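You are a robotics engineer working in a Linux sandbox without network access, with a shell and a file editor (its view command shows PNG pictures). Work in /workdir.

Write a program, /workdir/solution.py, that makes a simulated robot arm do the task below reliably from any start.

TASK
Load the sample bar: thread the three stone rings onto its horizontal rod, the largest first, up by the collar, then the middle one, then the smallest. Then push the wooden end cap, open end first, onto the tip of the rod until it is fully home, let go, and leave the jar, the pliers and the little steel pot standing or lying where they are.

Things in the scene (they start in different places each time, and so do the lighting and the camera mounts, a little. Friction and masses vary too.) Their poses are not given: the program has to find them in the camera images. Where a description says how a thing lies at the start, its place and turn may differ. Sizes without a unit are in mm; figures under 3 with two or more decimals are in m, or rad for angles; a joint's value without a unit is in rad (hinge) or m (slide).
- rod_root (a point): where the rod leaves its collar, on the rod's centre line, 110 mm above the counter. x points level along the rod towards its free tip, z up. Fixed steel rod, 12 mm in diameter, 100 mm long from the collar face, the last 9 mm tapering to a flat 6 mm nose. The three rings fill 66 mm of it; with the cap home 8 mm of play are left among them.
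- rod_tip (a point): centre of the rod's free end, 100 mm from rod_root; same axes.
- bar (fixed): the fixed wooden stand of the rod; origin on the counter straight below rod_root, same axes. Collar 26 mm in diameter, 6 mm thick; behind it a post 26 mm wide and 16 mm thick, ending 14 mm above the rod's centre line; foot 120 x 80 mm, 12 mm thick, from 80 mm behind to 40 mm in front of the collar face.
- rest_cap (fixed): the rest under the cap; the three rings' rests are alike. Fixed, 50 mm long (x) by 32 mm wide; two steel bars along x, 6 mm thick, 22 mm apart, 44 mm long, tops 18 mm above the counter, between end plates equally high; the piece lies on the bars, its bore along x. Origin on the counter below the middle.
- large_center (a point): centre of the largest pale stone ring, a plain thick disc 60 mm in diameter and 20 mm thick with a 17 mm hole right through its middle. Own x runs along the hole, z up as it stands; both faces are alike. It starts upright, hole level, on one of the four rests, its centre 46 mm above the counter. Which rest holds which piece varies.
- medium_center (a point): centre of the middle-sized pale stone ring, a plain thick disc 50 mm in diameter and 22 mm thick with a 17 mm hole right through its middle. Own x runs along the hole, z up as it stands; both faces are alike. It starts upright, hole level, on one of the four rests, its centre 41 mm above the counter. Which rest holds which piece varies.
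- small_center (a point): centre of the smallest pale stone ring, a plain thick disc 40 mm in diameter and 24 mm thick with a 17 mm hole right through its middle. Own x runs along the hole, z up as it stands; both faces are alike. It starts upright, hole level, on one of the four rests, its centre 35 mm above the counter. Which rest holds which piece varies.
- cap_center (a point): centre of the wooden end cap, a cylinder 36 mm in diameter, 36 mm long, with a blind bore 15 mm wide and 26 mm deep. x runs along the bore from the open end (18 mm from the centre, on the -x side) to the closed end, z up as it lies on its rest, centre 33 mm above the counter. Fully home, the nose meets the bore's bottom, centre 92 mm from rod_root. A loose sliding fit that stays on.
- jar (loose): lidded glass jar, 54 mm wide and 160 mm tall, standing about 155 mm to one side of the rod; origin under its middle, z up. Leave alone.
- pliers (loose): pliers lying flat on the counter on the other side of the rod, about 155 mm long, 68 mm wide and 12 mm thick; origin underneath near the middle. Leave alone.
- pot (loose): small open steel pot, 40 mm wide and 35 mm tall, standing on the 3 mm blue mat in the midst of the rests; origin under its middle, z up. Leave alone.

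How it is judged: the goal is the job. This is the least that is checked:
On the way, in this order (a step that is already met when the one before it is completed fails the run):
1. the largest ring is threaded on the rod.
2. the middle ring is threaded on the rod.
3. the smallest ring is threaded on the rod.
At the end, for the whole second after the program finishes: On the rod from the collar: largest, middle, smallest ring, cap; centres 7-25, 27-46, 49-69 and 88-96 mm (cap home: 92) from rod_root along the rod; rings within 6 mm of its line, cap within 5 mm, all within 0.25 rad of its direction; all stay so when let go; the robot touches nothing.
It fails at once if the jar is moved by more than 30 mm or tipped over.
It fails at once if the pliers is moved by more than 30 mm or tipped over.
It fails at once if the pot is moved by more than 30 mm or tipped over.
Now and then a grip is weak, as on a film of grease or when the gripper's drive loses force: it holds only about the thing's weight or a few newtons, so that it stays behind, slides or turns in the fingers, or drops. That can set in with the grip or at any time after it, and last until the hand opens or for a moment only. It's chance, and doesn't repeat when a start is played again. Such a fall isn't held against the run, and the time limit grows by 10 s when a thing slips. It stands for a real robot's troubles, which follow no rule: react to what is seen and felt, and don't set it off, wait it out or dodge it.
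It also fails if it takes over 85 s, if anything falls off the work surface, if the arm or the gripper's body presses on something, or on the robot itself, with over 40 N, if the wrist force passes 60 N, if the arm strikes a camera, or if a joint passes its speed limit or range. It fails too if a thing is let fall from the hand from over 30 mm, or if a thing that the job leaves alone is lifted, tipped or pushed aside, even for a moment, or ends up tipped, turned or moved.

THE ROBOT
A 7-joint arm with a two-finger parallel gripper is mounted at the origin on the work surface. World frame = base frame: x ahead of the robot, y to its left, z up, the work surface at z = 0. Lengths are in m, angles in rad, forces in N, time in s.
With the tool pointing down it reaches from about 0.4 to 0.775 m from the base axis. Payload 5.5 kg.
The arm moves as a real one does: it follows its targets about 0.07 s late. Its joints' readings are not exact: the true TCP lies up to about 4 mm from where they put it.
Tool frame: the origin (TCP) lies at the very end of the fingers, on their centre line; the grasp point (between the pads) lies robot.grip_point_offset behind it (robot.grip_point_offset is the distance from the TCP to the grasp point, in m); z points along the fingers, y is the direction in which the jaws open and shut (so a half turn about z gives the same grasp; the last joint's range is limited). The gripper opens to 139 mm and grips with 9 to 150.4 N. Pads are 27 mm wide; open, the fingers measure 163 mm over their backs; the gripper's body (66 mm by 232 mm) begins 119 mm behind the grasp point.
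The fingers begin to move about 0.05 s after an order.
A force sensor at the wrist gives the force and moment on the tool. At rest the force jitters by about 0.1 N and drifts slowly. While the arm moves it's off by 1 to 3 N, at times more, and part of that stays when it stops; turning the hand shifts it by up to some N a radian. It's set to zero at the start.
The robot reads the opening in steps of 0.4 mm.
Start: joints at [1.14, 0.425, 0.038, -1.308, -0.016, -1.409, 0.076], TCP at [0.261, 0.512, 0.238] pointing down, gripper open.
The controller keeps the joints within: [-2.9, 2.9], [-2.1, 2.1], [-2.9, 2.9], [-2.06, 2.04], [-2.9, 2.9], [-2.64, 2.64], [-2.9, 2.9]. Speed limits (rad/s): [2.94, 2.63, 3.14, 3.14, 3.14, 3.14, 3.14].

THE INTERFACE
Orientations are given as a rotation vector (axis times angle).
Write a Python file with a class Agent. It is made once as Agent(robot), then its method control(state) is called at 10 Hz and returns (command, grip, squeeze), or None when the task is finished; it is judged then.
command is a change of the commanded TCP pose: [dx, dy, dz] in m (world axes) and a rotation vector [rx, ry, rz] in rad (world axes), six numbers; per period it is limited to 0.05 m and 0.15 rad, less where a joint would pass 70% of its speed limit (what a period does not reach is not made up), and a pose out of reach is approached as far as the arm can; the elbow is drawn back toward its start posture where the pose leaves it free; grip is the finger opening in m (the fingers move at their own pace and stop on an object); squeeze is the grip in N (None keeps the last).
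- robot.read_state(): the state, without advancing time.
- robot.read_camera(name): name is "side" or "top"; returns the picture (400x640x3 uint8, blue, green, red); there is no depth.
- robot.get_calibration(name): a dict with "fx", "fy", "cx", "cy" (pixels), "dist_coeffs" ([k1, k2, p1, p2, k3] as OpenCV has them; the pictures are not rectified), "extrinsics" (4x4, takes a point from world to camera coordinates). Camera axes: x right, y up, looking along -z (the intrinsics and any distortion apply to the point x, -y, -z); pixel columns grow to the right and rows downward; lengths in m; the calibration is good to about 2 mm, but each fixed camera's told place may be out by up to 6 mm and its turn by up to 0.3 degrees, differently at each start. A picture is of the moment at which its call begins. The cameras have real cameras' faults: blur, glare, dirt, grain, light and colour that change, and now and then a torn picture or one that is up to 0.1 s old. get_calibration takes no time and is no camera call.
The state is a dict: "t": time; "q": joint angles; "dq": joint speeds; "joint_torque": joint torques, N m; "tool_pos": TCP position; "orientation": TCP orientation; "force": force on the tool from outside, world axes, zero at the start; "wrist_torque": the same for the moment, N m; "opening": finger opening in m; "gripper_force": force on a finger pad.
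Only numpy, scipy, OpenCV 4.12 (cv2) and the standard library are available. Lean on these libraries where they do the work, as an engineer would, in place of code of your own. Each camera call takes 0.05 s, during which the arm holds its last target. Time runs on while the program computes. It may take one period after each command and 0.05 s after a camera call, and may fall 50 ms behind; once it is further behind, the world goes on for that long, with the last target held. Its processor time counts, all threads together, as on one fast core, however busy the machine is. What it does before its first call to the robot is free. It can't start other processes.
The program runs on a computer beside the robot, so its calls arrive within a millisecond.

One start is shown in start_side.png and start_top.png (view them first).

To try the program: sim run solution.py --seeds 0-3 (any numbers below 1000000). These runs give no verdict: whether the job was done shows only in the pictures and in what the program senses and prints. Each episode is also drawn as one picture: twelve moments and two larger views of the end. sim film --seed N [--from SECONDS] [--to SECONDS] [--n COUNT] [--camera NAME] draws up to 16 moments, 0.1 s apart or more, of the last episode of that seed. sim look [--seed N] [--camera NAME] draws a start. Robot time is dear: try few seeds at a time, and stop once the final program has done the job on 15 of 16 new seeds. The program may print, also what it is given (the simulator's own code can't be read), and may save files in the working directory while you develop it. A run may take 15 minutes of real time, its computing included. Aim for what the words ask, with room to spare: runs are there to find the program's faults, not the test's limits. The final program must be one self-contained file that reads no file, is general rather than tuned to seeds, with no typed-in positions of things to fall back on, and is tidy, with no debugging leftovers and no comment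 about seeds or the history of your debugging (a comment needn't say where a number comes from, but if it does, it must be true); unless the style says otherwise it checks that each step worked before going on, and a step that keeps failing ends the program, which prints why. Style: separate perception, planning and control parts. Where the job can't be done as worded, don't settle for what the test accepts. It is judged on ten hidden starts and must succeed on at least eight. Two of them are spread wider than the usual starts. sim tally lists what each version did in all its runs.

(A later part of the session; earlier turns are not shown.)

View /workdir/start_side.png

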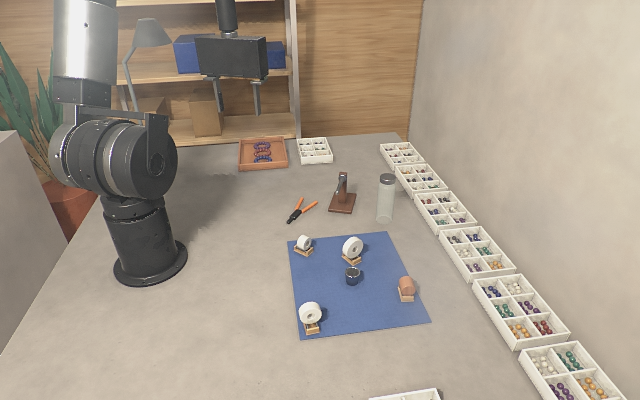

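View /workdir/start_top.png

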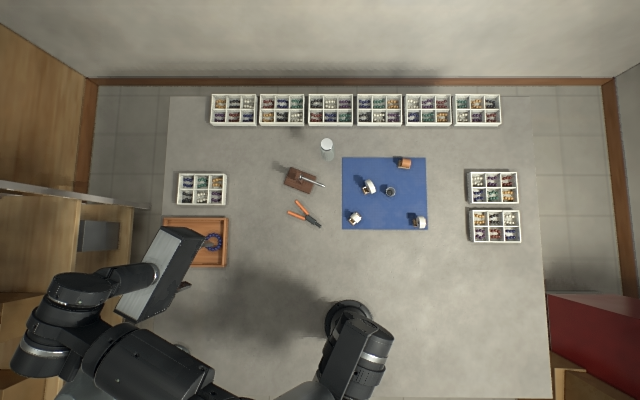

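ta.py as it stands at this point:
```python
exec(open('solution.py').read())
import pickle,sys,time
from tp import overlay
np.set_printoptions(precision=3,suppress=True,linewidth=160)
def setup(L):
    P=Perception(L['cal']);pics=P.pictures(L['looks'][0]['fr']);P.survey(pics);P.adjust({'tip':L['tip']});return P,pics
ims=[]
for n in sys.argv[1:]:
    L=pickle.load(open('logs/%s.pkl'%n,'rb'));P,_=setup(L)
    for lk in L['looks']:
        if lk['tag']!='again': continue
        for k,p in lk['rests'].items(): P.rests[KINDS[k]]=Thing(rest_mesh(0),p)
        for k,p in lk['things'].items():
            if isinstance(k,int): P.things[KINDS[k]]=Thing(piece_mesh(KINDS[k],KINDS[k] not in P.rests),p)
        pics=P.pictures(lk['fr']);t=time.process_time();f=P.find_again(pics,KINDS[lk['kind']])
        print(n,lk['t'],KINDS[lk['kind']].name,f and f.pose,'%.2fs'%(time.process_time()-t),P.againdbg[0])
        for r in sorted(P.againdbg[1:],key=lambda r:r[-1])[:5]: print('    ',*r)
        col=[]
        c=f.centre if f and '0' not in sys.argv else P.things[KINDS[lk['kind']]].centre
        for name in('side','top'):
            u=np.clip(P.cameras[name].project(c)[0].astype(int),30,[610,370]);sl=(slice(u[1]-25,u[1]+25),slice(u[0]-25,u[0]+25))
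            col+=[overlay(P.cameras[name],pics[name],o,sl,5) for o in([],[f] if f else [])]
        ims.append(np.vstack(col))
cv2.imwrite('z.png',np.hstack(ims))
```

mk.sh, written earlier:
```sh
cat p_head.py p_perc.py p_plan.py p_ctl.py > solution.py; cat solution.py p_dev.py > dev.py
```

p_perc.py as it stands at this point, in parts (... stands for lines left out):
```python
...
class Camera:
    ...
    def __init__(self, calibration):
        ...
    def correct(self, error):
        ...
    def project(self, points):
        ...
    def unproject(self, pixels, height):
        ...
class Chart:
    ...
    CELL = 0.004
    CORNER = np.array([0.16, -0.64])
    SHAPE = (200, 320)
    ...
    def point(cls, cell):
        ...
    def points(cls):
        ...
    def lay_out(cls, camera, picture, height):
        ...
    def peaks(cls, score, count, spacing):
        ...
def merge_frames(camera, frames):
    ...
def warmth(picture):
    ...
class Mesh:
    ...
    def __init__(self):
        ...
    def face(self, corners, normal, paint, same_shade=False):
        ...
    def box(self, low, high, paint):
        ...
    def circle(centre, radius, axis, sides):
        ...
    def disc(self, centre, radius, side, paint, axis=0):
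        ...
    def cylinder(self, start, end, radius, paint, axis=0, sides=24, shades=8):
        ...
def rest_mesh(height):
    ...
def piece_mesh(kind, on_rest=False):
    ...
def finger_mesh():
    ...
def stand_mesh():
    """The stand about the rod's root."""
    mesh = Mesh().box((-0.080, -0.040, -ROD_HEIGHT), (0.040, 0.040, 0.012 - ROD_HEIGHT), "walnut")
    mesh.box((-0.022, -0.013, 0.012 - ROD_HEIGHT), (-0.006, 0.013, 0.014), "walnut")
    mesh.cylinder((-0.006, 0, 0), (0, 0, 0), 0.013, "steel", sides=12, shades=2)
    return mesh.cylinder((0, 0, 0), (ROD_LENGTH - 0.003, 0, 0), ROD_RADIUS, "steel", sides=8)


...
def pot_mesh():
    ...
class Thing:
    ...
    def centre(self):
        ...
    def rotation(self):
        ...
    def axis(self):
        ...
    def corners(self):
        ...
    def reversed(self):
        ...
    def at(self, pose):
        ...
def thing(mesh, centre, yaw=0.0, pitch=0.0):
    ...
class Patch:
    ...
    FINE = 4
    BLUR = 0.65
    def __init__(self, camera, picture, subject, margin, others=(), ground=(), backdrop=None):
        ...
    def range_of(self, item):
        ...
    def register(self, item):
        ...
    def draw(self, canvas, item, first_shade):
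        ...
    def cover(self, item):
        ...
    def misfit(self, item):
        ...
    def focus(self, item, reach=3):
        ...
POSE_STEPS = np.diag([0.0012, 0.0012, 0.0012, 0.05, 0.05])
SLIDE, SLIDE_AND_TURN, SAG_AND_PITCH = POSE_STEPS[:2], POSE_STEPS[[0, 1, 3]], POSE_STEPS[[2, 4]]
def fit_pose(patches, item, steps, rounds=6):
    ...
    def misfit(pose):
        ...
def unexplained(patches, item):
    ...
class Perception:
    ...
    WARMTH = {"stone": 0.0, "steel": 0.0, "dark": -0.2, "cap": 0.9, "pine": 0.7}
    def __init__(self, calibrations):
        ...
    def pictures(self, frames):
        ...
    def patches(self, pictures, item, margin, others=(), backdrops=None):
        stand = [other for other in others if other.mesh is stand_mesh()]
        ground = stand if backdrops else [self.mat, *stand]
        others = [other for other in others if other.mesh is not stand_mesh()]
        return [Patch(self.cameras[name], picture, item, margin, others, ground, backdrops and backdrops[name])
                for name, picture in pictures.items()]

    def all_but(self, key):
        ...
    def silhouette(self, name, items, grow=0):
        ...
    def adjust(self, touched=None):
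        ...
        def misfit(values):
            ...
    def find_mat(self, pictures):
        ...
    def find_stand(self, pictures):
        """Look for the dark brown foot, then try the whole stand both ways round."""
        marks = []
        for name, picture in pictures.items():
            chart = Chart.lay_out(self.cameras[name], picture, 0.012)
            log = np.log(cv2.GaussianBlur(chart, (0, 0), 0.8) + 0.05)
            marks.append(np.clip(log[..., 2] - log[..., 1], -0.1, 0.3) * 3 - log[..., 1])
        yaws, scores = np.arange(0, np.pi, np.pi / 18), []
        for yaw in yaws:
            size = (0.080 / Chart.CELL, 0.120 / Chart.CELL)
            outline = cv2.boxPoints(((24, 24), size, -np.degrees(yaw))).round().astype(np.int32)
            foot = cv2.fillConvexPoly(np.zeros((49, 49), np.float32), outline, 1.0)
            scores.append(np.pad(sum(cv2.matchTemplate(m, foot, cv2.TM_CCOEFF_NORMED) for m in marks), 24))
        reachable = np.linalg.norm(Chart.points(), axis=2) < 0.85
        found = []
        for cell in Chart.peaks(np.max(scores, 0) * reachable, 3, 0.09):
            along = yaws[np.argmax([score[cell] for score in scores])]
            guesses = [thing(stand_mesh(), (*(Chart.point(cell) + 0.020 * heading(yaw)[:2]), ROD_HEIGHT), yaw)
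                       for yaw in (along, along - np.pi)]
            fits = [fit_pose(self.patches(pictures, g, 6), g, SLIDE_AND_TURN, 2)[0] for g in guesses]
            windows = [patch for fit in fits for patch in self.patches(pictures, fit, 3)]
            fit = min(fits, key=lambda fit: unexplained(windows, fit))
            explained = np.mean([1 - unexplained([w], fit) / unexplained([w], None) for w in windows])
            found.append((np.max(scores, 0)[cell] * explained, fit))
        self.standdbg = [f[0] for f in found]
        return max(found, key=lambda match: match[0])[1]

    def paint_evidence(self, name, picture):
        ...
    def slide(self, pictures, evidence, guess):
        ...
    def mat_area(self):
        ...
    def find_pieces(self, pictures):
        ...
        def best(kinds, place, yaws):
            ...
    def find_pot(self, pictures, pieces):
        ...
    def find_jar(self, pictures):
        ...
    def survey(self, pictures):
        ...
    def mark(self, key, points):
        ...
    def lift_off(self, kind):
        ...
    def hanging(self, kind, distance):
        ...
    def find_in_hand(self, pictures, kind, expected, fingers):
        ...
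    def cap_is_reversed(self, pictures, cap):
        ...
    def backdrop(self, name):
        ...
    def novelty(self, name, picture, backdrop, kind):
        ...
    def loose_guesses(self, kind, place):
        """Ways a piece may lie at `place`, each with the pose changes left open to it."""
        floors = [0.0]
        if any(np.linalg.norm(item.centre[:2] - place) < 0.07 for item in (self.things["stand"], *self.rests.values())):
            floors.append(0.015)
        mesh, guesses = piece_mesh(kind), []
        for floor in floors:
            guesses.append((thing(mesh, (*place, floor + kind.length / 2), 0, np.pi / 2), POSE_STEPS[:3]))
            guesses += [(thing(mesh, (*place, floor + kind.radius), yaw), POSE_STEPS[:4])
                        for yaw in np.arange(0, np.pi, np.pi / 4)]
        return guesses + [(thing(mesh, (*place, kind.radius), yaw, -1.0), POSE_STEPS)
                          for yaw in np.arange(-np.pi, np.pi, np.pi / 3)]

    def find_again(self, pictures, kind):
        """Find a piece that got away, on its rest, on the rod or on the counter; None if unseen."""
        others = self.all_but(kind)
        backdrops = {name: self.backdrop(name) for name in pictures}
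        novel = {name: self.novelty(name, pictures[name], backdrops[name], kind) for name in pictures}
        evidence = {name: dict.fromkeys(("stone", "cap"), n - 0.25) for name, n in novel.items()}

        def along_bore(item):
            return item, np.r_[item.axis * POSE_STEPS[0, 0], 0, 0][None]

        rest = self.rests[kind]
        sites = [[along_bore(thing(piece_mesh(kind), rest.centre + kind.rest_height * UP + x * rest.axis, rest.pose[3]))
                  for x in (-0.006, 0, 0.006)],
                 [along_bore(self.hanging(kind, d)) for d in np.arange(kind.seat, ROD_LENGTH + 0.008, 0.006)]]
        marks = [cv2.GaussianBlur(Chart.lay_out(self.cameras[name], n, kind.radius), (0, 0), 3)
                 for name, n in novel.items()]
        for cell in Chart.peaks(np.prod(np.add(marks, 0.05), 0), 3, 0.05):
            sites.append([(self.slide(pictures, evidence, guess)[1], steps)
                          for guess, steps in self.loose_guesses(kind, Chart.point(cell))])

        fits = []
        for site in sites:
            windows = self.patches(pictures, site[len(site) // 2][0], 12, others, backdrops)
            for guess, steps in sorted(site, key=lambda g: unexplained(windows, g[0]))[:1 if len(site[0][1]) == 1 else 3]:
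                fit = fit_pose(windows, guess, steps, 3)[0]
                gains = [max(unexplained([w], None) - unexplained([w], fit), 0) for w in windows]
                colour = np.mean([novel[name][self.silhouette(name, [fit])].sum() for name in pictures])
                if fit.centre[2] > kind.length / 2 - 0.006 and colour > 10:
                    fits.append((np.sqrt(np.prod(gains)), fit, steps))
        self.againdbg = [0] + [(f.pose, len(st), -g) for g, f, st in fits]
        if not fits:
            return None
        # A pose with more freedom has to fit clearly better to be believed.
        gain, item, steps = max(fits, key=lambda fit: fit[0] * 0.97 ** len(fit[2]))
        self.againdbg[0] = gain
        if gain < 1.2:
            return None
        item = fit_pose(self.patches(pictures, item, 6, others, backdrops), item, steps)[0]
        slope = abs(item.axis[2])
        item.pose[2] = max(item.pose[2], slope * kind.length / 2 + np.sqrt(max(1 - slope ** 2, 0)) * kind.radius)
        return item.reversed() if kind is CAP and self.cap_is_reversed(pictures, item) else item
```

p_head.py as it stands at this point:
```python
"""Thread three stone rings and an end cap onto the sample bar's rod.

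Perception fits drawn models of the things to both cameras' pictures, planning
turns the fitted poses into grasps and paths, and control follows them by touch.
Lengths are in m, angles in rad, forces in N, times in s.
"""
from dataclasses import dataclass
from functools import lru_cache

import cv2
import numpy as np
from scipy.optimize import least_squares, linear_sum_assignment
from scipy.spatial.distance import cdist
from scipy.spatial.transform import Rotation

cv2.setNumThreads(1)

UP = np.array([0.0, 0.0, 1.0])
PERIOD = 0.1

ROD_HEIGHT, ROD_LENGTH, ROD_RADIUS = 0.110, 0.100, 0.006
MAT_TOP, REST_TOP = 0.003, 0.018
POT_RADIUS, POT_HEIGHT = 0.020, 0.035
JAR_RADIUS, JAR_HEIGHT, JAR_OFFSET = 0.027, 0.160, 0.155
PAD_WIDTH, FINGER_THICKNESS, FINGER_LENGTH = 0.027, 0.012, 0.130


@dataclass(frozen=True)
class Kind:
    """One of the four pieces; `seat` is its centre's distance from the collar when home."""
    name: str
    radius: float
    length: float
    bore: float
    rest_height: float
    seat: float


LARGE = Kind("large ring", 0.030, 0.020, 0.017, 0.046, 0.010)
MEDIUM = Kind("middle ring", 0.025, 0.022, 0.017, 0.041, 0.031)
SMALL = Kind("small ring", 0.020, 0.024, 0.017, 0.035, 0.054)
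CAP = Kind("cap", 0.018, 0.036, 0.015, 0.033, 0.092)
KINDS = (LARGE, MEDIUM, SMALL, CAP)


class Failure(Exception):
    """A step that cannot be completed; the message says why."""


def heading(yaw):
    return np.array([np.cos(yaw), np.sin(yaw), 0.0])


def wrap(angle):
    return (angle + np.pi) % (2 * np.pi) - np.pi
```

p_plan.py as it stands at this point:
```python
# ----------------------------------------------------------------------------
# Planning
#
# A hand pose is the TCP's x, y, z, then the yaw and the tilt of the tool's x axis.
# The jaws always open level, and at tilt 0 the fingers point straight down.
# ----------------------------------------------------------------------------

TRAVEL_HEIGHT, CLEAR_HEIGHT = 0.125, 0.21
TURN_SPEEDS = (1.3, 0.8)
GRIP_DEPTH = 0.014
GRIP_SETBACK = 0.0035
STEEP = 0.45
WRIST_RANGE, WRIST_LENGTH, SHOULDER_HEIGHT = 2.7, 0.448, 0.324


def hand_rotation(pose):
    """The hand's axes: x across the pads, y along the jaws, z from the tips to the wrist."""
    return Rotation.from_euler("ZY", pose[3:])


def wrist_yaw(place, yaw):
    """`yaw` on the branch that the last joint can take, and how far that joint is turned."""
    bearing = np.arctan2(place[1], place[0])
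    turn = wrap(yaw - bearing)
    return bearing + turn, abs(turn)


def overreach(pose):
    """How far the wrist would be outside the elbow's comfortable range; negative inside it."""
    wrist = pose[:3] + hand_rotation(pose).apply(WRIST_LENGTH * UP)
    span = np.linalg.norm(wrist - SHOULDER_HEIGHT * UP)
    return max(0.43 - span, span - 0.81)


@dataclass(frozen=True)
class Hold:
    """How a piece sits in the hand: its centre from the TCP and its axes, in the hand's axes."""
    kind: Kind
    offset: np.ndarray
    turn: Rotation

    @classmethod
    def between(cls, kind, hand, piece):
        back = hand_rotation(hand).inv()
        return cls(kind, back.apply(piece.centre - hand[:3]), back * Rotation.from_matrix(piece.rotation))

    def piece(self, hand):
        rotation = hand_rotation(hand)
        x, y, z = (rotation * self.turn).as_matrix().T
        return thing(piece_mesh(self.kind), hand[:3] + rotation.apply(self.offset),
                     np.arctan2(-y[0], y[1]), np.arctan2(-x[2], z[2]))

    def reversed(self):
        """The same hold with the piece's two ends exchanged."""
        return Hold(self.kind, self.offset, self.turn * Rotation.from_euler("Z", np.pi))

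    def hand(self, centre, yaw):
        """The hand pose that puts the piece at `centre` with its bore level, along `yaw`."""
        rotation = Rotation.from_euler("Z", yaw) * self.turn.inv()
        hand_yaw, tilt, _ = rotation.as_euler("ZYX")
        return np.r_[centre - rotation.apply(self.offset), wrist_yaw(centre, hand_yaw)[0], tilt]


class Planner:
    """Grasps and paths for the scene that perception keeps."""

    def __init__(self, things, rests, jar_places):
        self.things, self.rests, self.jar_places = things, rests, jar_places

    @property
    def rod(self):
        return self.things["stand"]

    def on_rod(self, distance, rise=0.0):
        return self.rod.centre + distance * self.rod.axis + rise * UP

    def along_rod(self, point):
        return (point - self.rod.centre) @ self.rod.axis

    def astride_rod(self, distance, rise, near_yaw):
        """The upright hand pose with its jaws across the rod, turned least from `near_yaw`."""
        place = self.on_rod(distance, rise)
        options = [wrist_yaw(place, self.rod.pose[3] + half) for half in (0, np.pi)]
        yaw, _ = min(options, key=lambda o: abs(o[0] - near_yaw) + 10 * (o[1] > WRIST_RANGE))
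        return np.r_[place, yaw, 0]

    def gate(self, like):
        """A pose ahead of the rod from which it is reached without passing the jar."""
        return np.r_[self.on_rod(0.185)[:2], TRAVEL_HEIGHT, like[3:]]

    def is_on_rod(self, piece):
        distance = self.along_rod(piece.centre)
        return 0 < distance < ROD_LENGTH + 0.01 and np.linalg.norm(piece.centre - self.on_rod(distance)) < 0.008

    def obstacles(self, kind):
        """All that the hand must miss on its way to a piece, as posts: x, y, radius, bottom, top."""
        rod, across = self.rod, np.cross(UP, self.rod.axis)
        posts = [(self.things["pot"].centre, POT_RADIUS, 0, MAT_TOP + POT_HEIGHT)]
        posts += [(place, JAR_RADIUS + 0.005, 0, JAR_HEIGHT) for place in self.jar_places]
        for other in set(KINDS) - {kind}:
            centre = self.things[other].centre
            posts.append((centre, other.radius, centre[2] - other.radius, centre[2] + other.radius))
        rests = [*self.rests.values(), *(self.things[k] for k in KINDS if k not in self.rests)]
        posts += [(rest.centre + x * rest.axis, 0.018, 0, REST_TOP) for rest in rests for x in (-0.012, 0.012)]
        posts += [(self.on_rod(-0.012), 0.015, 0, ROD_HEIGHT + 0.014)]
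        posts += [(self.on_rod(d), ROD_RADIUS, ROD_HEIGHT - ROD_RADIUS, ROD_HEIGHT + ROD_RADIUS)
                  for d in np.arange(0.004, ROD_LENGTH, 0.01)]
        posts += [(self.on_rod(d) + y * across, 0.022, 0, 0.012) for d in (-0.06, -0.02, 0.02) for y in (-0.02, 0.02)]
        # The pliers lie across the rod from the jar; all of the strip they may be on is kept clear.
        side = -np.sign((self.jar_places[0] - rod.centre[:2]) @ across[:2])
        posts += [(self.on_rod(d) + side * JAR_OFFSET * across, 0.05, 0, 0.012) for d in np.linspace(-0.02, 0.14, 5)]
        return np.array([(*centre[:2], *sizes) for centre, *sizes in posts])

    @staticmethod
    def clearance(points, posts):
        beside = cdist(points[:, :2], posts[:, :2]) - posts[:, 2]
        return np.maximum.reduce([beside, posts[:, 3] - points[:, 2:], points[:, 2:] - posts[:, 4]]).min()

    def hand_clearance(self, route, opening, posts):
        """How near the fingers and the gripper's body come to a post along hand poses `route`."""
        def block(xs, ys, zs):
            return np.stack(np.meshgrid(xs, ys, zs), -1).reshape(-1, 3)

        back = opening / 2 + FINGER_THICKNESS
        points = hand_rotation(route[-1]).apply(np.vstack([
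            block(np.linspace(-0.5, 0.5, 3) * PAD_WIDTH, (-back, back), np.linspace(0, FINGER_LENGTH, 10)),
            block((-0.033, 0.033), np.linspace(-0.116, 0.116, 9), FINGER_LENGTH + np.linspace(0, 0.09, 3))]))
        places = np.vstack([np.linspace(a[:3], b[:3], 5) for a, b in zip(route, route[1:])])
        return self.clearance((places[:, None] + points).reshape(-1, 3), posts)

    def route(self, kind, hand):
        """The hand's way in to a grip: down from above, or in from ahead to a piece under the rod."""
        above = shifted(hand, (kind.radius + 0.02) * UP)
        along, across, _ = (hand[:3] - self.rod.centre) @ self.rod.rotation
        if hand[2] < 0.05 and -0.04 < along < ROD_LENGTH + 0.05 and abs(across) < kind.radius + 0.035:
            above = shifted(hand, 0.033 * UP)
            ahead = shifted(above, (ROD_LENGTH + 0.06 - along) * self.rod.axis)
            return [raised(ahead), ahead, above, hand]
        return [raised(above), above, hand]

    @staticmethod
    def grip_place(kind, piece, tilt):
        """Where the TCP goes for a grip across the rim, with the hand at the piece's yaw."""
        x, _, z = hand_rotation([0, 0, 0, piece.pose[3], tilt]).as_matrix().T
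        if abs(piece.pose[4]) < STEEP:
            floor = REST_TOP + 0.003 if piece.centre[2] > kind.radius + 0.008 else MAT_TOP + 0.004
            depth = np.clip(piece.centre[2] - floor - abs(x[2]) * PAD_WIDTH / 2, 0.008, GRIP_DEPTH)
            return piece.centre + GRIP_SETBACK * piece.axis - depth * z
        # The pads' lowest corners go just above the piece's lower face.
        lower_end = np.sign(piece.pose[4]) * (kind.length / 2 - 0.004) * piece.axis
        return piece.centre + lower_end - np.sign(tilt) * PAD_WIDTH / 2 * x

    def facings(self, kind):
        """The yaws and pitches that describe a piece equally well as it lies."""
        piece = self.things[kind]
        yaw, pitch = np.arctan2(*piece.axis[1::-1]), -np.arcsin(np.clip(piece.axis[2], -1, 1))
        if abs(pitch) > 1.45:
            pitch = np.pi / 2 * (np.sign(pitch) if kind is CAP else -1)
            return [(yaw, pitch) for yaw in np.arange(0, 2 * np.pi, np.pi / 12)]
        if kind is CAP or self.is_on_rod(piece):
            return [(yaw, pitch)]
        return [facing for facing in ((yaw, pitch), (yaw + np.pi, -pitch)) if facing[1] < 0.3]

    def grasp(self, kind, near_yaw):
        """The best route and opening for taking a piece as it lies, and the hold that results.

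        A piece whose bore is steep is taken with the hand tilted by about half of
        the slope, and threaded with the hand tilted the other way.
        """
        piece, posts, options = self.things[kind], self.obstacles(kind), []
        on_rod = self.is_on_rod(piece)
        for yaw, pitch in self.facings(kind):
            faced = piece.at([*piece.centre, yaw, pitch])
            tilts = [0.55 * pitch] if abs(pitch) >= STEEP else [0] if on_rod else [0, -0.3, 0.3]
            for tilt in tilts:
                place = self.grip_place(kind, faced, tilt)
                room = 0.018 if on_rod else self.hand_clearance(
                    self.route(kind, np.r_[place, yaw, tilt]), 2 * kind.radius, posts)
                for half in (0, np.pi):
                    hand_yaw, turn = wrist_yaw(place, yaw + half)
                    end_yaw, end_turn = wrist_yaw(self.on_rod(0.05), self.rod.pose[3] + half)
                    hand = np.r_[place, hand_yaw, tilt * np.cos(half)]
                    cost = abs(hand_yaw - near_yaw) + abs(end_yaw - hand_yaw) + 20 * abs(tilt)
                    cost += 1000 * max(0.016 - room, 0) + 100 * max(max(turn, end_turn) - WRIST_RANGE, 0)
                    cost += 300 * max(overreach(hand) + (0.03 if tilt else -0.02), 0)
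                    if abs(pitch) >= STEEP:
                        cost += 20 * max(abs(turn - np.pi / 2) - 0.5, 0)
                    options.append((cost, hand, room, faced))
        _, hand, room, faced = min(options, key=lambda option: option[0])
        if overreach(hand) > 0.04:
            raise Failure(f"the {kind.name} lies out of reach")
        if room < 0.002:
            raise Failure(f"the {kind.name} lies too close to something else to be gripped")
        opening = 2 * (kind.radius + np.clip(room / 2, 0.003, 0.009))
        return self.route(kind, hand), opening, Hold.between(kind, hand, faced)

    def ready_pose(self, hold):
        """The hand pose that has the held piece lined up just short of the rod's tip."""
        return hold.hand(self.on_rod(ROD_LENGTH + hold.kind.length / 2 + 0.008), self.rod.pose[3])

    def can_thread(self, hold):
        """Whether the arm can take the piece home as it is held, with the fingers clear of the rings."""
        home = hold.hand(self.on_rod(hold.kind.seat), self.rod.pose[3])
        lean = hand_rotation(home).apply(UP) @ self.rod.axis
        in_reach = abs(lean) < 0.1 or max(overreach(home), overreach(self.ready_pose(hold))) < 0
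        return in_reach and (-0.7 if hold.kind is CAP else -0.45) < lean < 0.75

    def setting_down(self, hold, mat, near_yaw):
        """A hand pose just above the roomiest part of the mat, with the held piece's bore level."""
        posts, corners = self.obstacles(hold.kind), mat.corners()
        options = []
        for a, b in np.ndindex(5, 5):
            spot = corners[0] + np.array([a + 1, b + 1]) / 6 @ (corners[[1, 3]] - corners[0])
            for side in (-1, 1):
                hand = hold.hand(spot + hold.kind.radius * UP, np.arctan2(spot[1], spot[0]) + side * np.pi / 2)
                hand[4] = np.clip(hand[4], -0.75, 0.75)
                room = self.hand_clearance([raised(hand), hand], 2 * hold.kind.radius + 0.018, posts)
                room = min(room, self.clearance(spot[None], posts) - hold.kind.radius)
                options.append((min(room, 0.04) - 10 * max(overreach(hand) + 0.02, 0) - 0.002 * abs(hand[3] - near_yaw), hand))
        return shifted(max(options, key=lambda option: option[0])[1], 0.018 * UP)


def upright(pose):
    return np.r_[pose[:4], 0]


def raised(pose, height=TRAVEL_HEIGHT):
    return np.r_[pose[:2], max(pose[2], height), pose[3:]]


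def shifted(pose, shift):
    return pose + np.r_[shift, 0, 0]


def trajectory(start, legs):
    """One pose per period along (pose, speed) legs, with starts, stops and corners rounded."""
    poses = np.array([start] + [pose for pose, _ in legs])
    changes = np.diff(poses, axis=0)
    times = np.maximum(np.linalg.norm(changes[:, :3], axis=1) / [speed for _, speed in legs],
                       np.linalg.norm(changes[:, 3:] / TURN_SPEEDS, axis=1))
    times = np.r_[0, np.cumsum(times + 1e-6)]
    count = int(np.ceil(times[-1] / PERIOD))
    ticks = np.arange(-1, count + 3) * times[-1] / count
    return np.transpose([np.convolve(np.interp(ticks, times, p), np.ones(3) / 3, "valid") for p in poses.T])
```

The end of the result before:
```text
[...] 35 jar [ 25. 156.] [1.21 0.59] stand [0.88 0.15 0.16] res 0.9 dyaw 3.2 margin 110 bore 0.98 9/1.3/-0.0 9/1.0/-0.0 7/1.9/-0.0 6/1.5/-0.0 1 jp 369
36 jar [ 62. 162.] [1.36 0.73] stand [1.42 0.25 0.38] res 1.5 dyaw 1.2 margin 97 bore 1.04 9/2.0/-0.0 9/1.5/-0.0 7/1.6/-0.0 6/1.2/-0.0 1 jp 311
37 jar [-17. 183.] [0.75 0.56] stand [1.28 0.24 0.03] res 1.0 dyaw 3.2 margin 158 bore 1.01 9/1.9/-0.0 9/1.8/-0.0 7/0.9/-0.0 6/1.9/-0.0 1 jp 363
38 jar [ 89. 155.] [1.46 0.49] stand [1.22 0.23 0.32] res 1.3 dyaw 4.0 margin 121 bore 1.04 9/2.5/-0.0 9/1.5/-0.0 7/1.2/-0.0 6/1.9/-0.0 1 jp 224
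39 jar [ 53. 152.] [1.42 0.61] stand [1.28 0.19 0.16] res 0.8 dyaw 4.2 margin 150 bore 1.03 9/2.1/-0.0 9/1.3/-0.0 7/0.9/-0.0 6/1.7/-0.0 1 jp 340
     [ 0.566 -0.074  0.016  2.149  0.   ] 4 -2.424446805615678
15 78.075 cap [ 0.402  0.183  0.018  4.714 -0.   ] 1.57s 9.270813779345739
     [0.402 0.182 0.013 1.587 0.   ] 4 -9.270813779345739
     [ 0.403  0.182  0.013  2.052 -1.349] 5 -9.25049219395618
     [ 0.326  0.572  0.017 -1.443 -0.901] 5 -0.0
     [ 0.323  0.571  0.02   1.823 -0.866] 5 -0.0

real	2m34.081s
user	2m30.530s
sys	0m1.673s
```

```bash
cd /workdir; python3 - <<'E'
s=open('p_perc.py').read()
s=s.replace('''        others = [other for other in others if other.mesh is not stand_mesh()]
''','''        others = [other for other in others if other.mesh is not stand_mesh()]
        if item.centre[2] < ROD_HEIGHT / 2:
            others += [Thing(rod_mesh(), other.pose) for other in stand]
''')
s=s.replace('''    return mesh.cylinder((0, 0, 0), (ROD_LENGTH - 0.003, 0, 0), ROD_RADIUS, "steel", sides=8)
''','''    return with_rod(mesh)


@lru_cache(None)
def rod_mesh():
    return with_rod(Mesh())


def with_rod(mesh):
    return mesh.cylinder((0, 0, 0), (ROD_LENGTH - 0.003, 0, 0), ROD_RADIUS, "steel", sides=8)
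''')
open('p_perc.py','w').write(s)
E
sh mk.sh; sed -i 's/\[:5\]/[:7]/' ta.py; OMP_NUM_THREADS=1 python3 ta.py 15 | tail -8
```

```text
     [ 0.566 -0.074  0.016  2.149  0.   ] 4 -2.424446805615678
     [ 0.563 -0.077  0.015  2.004 -0.883] 5 -2.165657764918854
     [0.532 0.023 0.042 1.641 0.   ] 4 -1.359960703466642
15 78.075 cap [ 0.402  0.182  0.018  4.728 -0.   ] 1.49s 9.363725457675706
     [ 0.403  0.183  0.013 -1.497 -1.15 ] 5 -9.595434948433228
     [0.402 0.182 0.013 1.607 0.   ] 4 -9.363725457675706
     [ 0.326  0.572  0.017 -1.443 -0.901] 5 -0.0
     [ 0.323  0.571  0.02   1.823 -0.866] 5 -0.0
```

```bash
cd /workdir; python3 - <<'E'
s=open('p_perc.py').read()
s=s.replace('''            for guess, steps in sorted(site, key=lambda g: unexplained(windows, g[0]))[:1 if len(site[0][1]) == 1 else 3]:
''','''            worst_first = sorted(site, key=lambda guess: -unexplained(windows, guess[0]))
            best_of_each_way = {len(steps): (guess, steps) for guess, steps in worst_first}
            for guess, steps in best_of_each_way.values():
''').replace("fit_pose(windows, guess, steps, 3)[0]","fit_pose(windows, guess, steps, 4)[0]").replace("kind.length / 2 - 0.006 and","kind.length / 2 - 0.009 and")
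open('p_perc.py','w').write(s)
E
sh mk.sh; OMP_NUM_THREADS=1 python3 ta.py 10 11 14 15 | grep -A3 -E "^1"
```

```text
10 25.8833 middle ring [ 0.459 -0.08   0.041 -1.814  0.   ] 1.86s 29.795680346446485
     [ 0.459 -0.079  0.04   1.34   0.   ] 4 -30.06785008232049
     [ 0.459 -0.08   0.041 -1.814  0.   ] 1 -29.795680346446485
     [ 0.461 -0.05   0.026  0.956 -1.146] 5 -12.743770854455397
--
10 36.225 middle ring [ 0.244 -0.044  0.025  1.39   0.   ] 1.81s 20.987282335030056
     [ 0.244 -0.044  0.024  1.389  0.   ] 4 -20.987282335030056
     [ 0.235 -0.027  0.02   2.035 -1.169] 5 -12.711274350945539
     [ 0.242 -0.036  0.017  0.     1.571] 3 -8.42920005943078
--
10 46.7667 middle ring [ 0.244 -0.044  0.025  1.402  0.   ] 1.84s 20.291589105421735
     [ 0.244 -0.044  0.024  1.391  0.   ] 4 -20.291589105421735
     [ 0.235 -0.027  0.02   2.06  -1.163] 5 -12.253764138712386
     [ 0.242 -0.04   0.011  0.     1.571] 3 -11.153885576911847
--
11 24.875 middle ring [ 0.459 -0.08   0.041 -1.814  0.   ] 1.83s 30.647635186865436
     [ 0.459 -0.079  0.04   1.337  0.   ] 4 -30.997477150463165
     [ 0.459 -0.08   0.041 -1.814  0.   ] 1 -30.647635186865436
     [ 0.464 -0.048  0.026  0.104 -0.84 ] 5 -13.103525046429299
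--
11 46.6417 small ring [ 0.557  0.217  0.107 -1.88   0.   ] 1.65s 14.168246000086341
     [ 0.557  0.217  0.107 -1.88   0.   ] 1 -14.168246000086341
     [ 0.568  0.226  0.027 -0.147  0.   ] 4 -0.8382547957659789
     [0.344 0.457 0.016 1.606 0.   ] 4 -0.41574419476000896
--
14 20.2167 large ring [ 0.433 -0.159  0.013  0.     1.571] 2.27s 51.786393705105496
     [ 0.433 -0.159  0.013  0.     1.571] 3 -51.786393705105496
     [ 0.431 -0.16   0.019 -3.213 -0.964] 5 -44.298447681922816
     [ 0.429 -0.165  0.033  1.669  0.   ] 4 -35.5136216071682
--
14 65.725 small ring [ 0.43  -0.178  0.023  1.127  0.   ] 2.06s 21.961796028083494
     [ 0.43  -0.177  0.023  1.133  0.   ] 4 -21.961796028083494
     [ 0.431 -0.175  0.019 -2.091 -0.959] 5 -21.11655045475612
     [ 0.429 -0.178  0.024  0.     1.571] 3 -19.755227081455097
--
15 24.6417 middle ring [0.392 0.007 0.014 0.    1.571] 2.03s 53.6516971626792
     [0.392 0.007 0.014 0.    1.571] 3 -53.6516971626792
     [ 0.391  0.004  0.021  1.407 -1.271] 5 -50.225312414491015
     [0.392 0.004 0.022 2.338 0.   ] 4 -39.311792658804706
--
15 46.3 middle ring [ 0.641 -0.277  0.027  1.186  0.   ] 2.17s 55.888933262095314
     [ 0.644 -0.274  0.024 -2.14  -0.77 ] 5 -55.975483504665675
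     [ 0.641 -0.277  0.027  1.2    0.   ] 4 -55.888933262095314
     [ 0.652 -0.257  0.005  0.     1.571] 3 -28.910050395120635
--
15 78.075 cap [ 0.403  0.184  0.018  3.142 -1.571] 1.53s 9.27943650651008
     [ 0.403  0.183  0.012 -1.476 -1.101] 5 -9.611614249990053
     [0.403 0.183 0.012 1.598 0.   ] 4 -9.393005937808073
     [0.403 0.184 0.012 0.    1.571] 3 -9.27943650651008
```

```bash
cd /workdir; python3 - <<'E'
s=open('p_perc.py').read()
a=s.index('        floors = [0.0]');b=s.index('        mesh, guesses = piece_mesh(kind), []')
s=s[:a]+'''        on_mat = cv2.pointPolygonTest(np.float32(self.mat.corners()[:, :2]), tuple(place), False) > 0
        floors = [MAT_TOP if on_mat else 0.0]
        if np.linalg.norm(self.things["stand"].centre[:2] - place) < 0.1:
            floors.append(FOOT_TOP)
        if any(np.linalg.norm(rest.centre[:2] - place) < 0.04 for rest in self.rests.values()):
            floors.append(REST_TOP)
'''+s[b:]
s=s.replace("0, np.pi / 2), POSE_STEPS[:3]))","0, np.pi / 2), SLIDE))").replace("yaw), POSE_STEPS[:4])","yaw), SLIDE_AND_TURN)")
s=s.replace('''        slope = abs(item.axis[2])
        item.pose[2] = max(item.pose[2], slope * kind.length / 2 + np.sqrt(max(1 - slope ** 2, 0)) * kind.radius)
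''','').replace("kind.length / 2 - 0.009 and","kind.length / 2 - 0.002 and")
s=s.replace("0.012 - ROD_HEIGHT","FOOT_TOP - ROD_HEIGHT").replace("picture, 0.012)","picture, FOOT_TOP)")
open('p_perc.py','w').write(s)
s=open('p_head.py').read()
s=s.replace("MAT_TOP, REST_TOP = 0.003, 0.018","MAT_TOP, FOOT_TOP, REST_TOP = 0.003, 0.012, 0.018")
open('p_head.py','w').write(s)
s=open('p_plan.py').read()
s=s.replace("0.022, 0, 0.012) for","0.022, 0, FOOT_TOP) for")
open('p_plan.py','w').write(s)
E
sh mk.sh; OMP_NUM_THREADS=1 python3 ta.py 10 11 14 15 | grep -A3 -E "^1"
```

```text
10 25.8833 middle ring [ 0.459 -0.08   0.041 -1.814  0.   ] 1.50s 29.795680346446485
     [ 0.459 -0.08   0.041 -1.814  0.   ] 1 -29.795680346446485
     [ 0.46  -0.081  0.043  1.313  0.   ] 3 -28.34745887746605
     [ 0.461 -0.05   0.026  0.956 -1.146] 5 -12.74633953220547
--
10 36.225 middle ring [ 0.245 -0.045  0.025  1.369  0.   ] 1.42s 20.717768606954884
     [ 0.245 -0.045  0.025  1.37   0.   ] 3 -20.717768606954884
     [ 0.235 -0.027  0.02   2.035 -1.169] 5 -12.711274350945539
     [ 0.241 -0.032  0.011  0.     1.571] 2 -7.831296821923813
--
10 46.7667 middle ring [ 0.245 -0.045  0.025  1.363  0.   ] 1.37s 20.00190154465744
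     [ 0.245 -0.045  0.025  1.359  0.   ] 3 -20.00190154465744
     [ 0.235 -0.027  0.02   2.06  -1.163] 5 -12.253764138712386
     [ 0.242 -0.04   0.011  0.     1.571] 2 -11.272971659078019
--
11 24.875 middle ring [ 0.459 -0.08   0.041 -1.814  0.   ] 1.51s 30.647635186865436
     [ 0.459 -0.08   0.041 -1.814  0.   ] 1 -30.647635186865436
     [ 0.46  -0.081  0.043  1.306  0.   ] 3 -29.50778190748932
     [ 0.464 -0.048  0.026  0.104 -0.84 ] 5 -13.10501222368954
--
11 46.6417 small ring [ 0.557  0.217  0.107 -1.88   0.   ] 1.40s 14.168246000086341
     [ 0.557  0.217  0.107 -1.88   0.   ] 1 -14.168246000086341
     [0.343 0.45  0.02  1.693 0.   ] 3 -0.3824284135776534
     [ 0.343  0.433  0.013 -3.363 -0.999] 5 -0.270939264045022
--
14 20.2167 large ring [ 0.433 -0.159  0.013  0.     1.571] 1.98s 51.76341223934872
     [ 0.433 -0.159  0.013  0.     1.571] 2 -51.76341223934872
     [ 0.431 -0.16   0.019 -3.213 -0.964] 5 -44.298447681922816
     [ 0.43  -0.172  0.033  2.134  0.   ] 3 -30.79032834589514
--
14 65.725 small ring [ 0.43  -0.177  0.023  1.138  0.   ] 1.60s 21.906998973767138
     [ 0.43  -0.177  0.023  1.123  0.   ] 3 -21.906998973767138
     [ 0.431 -0.175  0.019 -2.091 -0.959] 5 -21.11655045475612
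     [ 0.431 -0.17   0.015  0.     1.571] 2 -13.378681620640533
--
15 24.6417 middle ring [0.392 0.007 0.014 0.    1.571] 1.75s 53.63408967161214
     [0.392 0.007 0.014 0.    1.571] 2 -53.63408967161214
     [ 0.391  0.004  0.021  1.407 -1.271] 5 -50.225312414491015
     [0.394 0.001 0.028 2.362 0.   ] 3 -37.8849484628593
--
15 46.3 middle ring [ 0.641 -0.277  0.028  1.191  0.   ] 1.62s 55.465440704959214
     [ 0.644 -0.274  0.024 -2.14  -0.77 ] 5 -55.975483504665675
     [ 0.641 -0.277  0.028  1.184  0.   ] 3 -55.465440704959214
     [ 0.648 -0.265  0.014  0.     1.571] 2 -30.04825133751327
--
15 78.075 cap [ 0.402  0.178  0.018  4.715 -0.   ] 1.30s 8.773076277478781
     [0.402 0.177 0.018 1.547 0.   ] 3 -8.773076277478781
     [0.402 0.185 0.018 1.69  0.   ] 3 -8.19794059650867
     [0.403 0.175 0.018 0.    1.571] 2 -8.151970741235825
```

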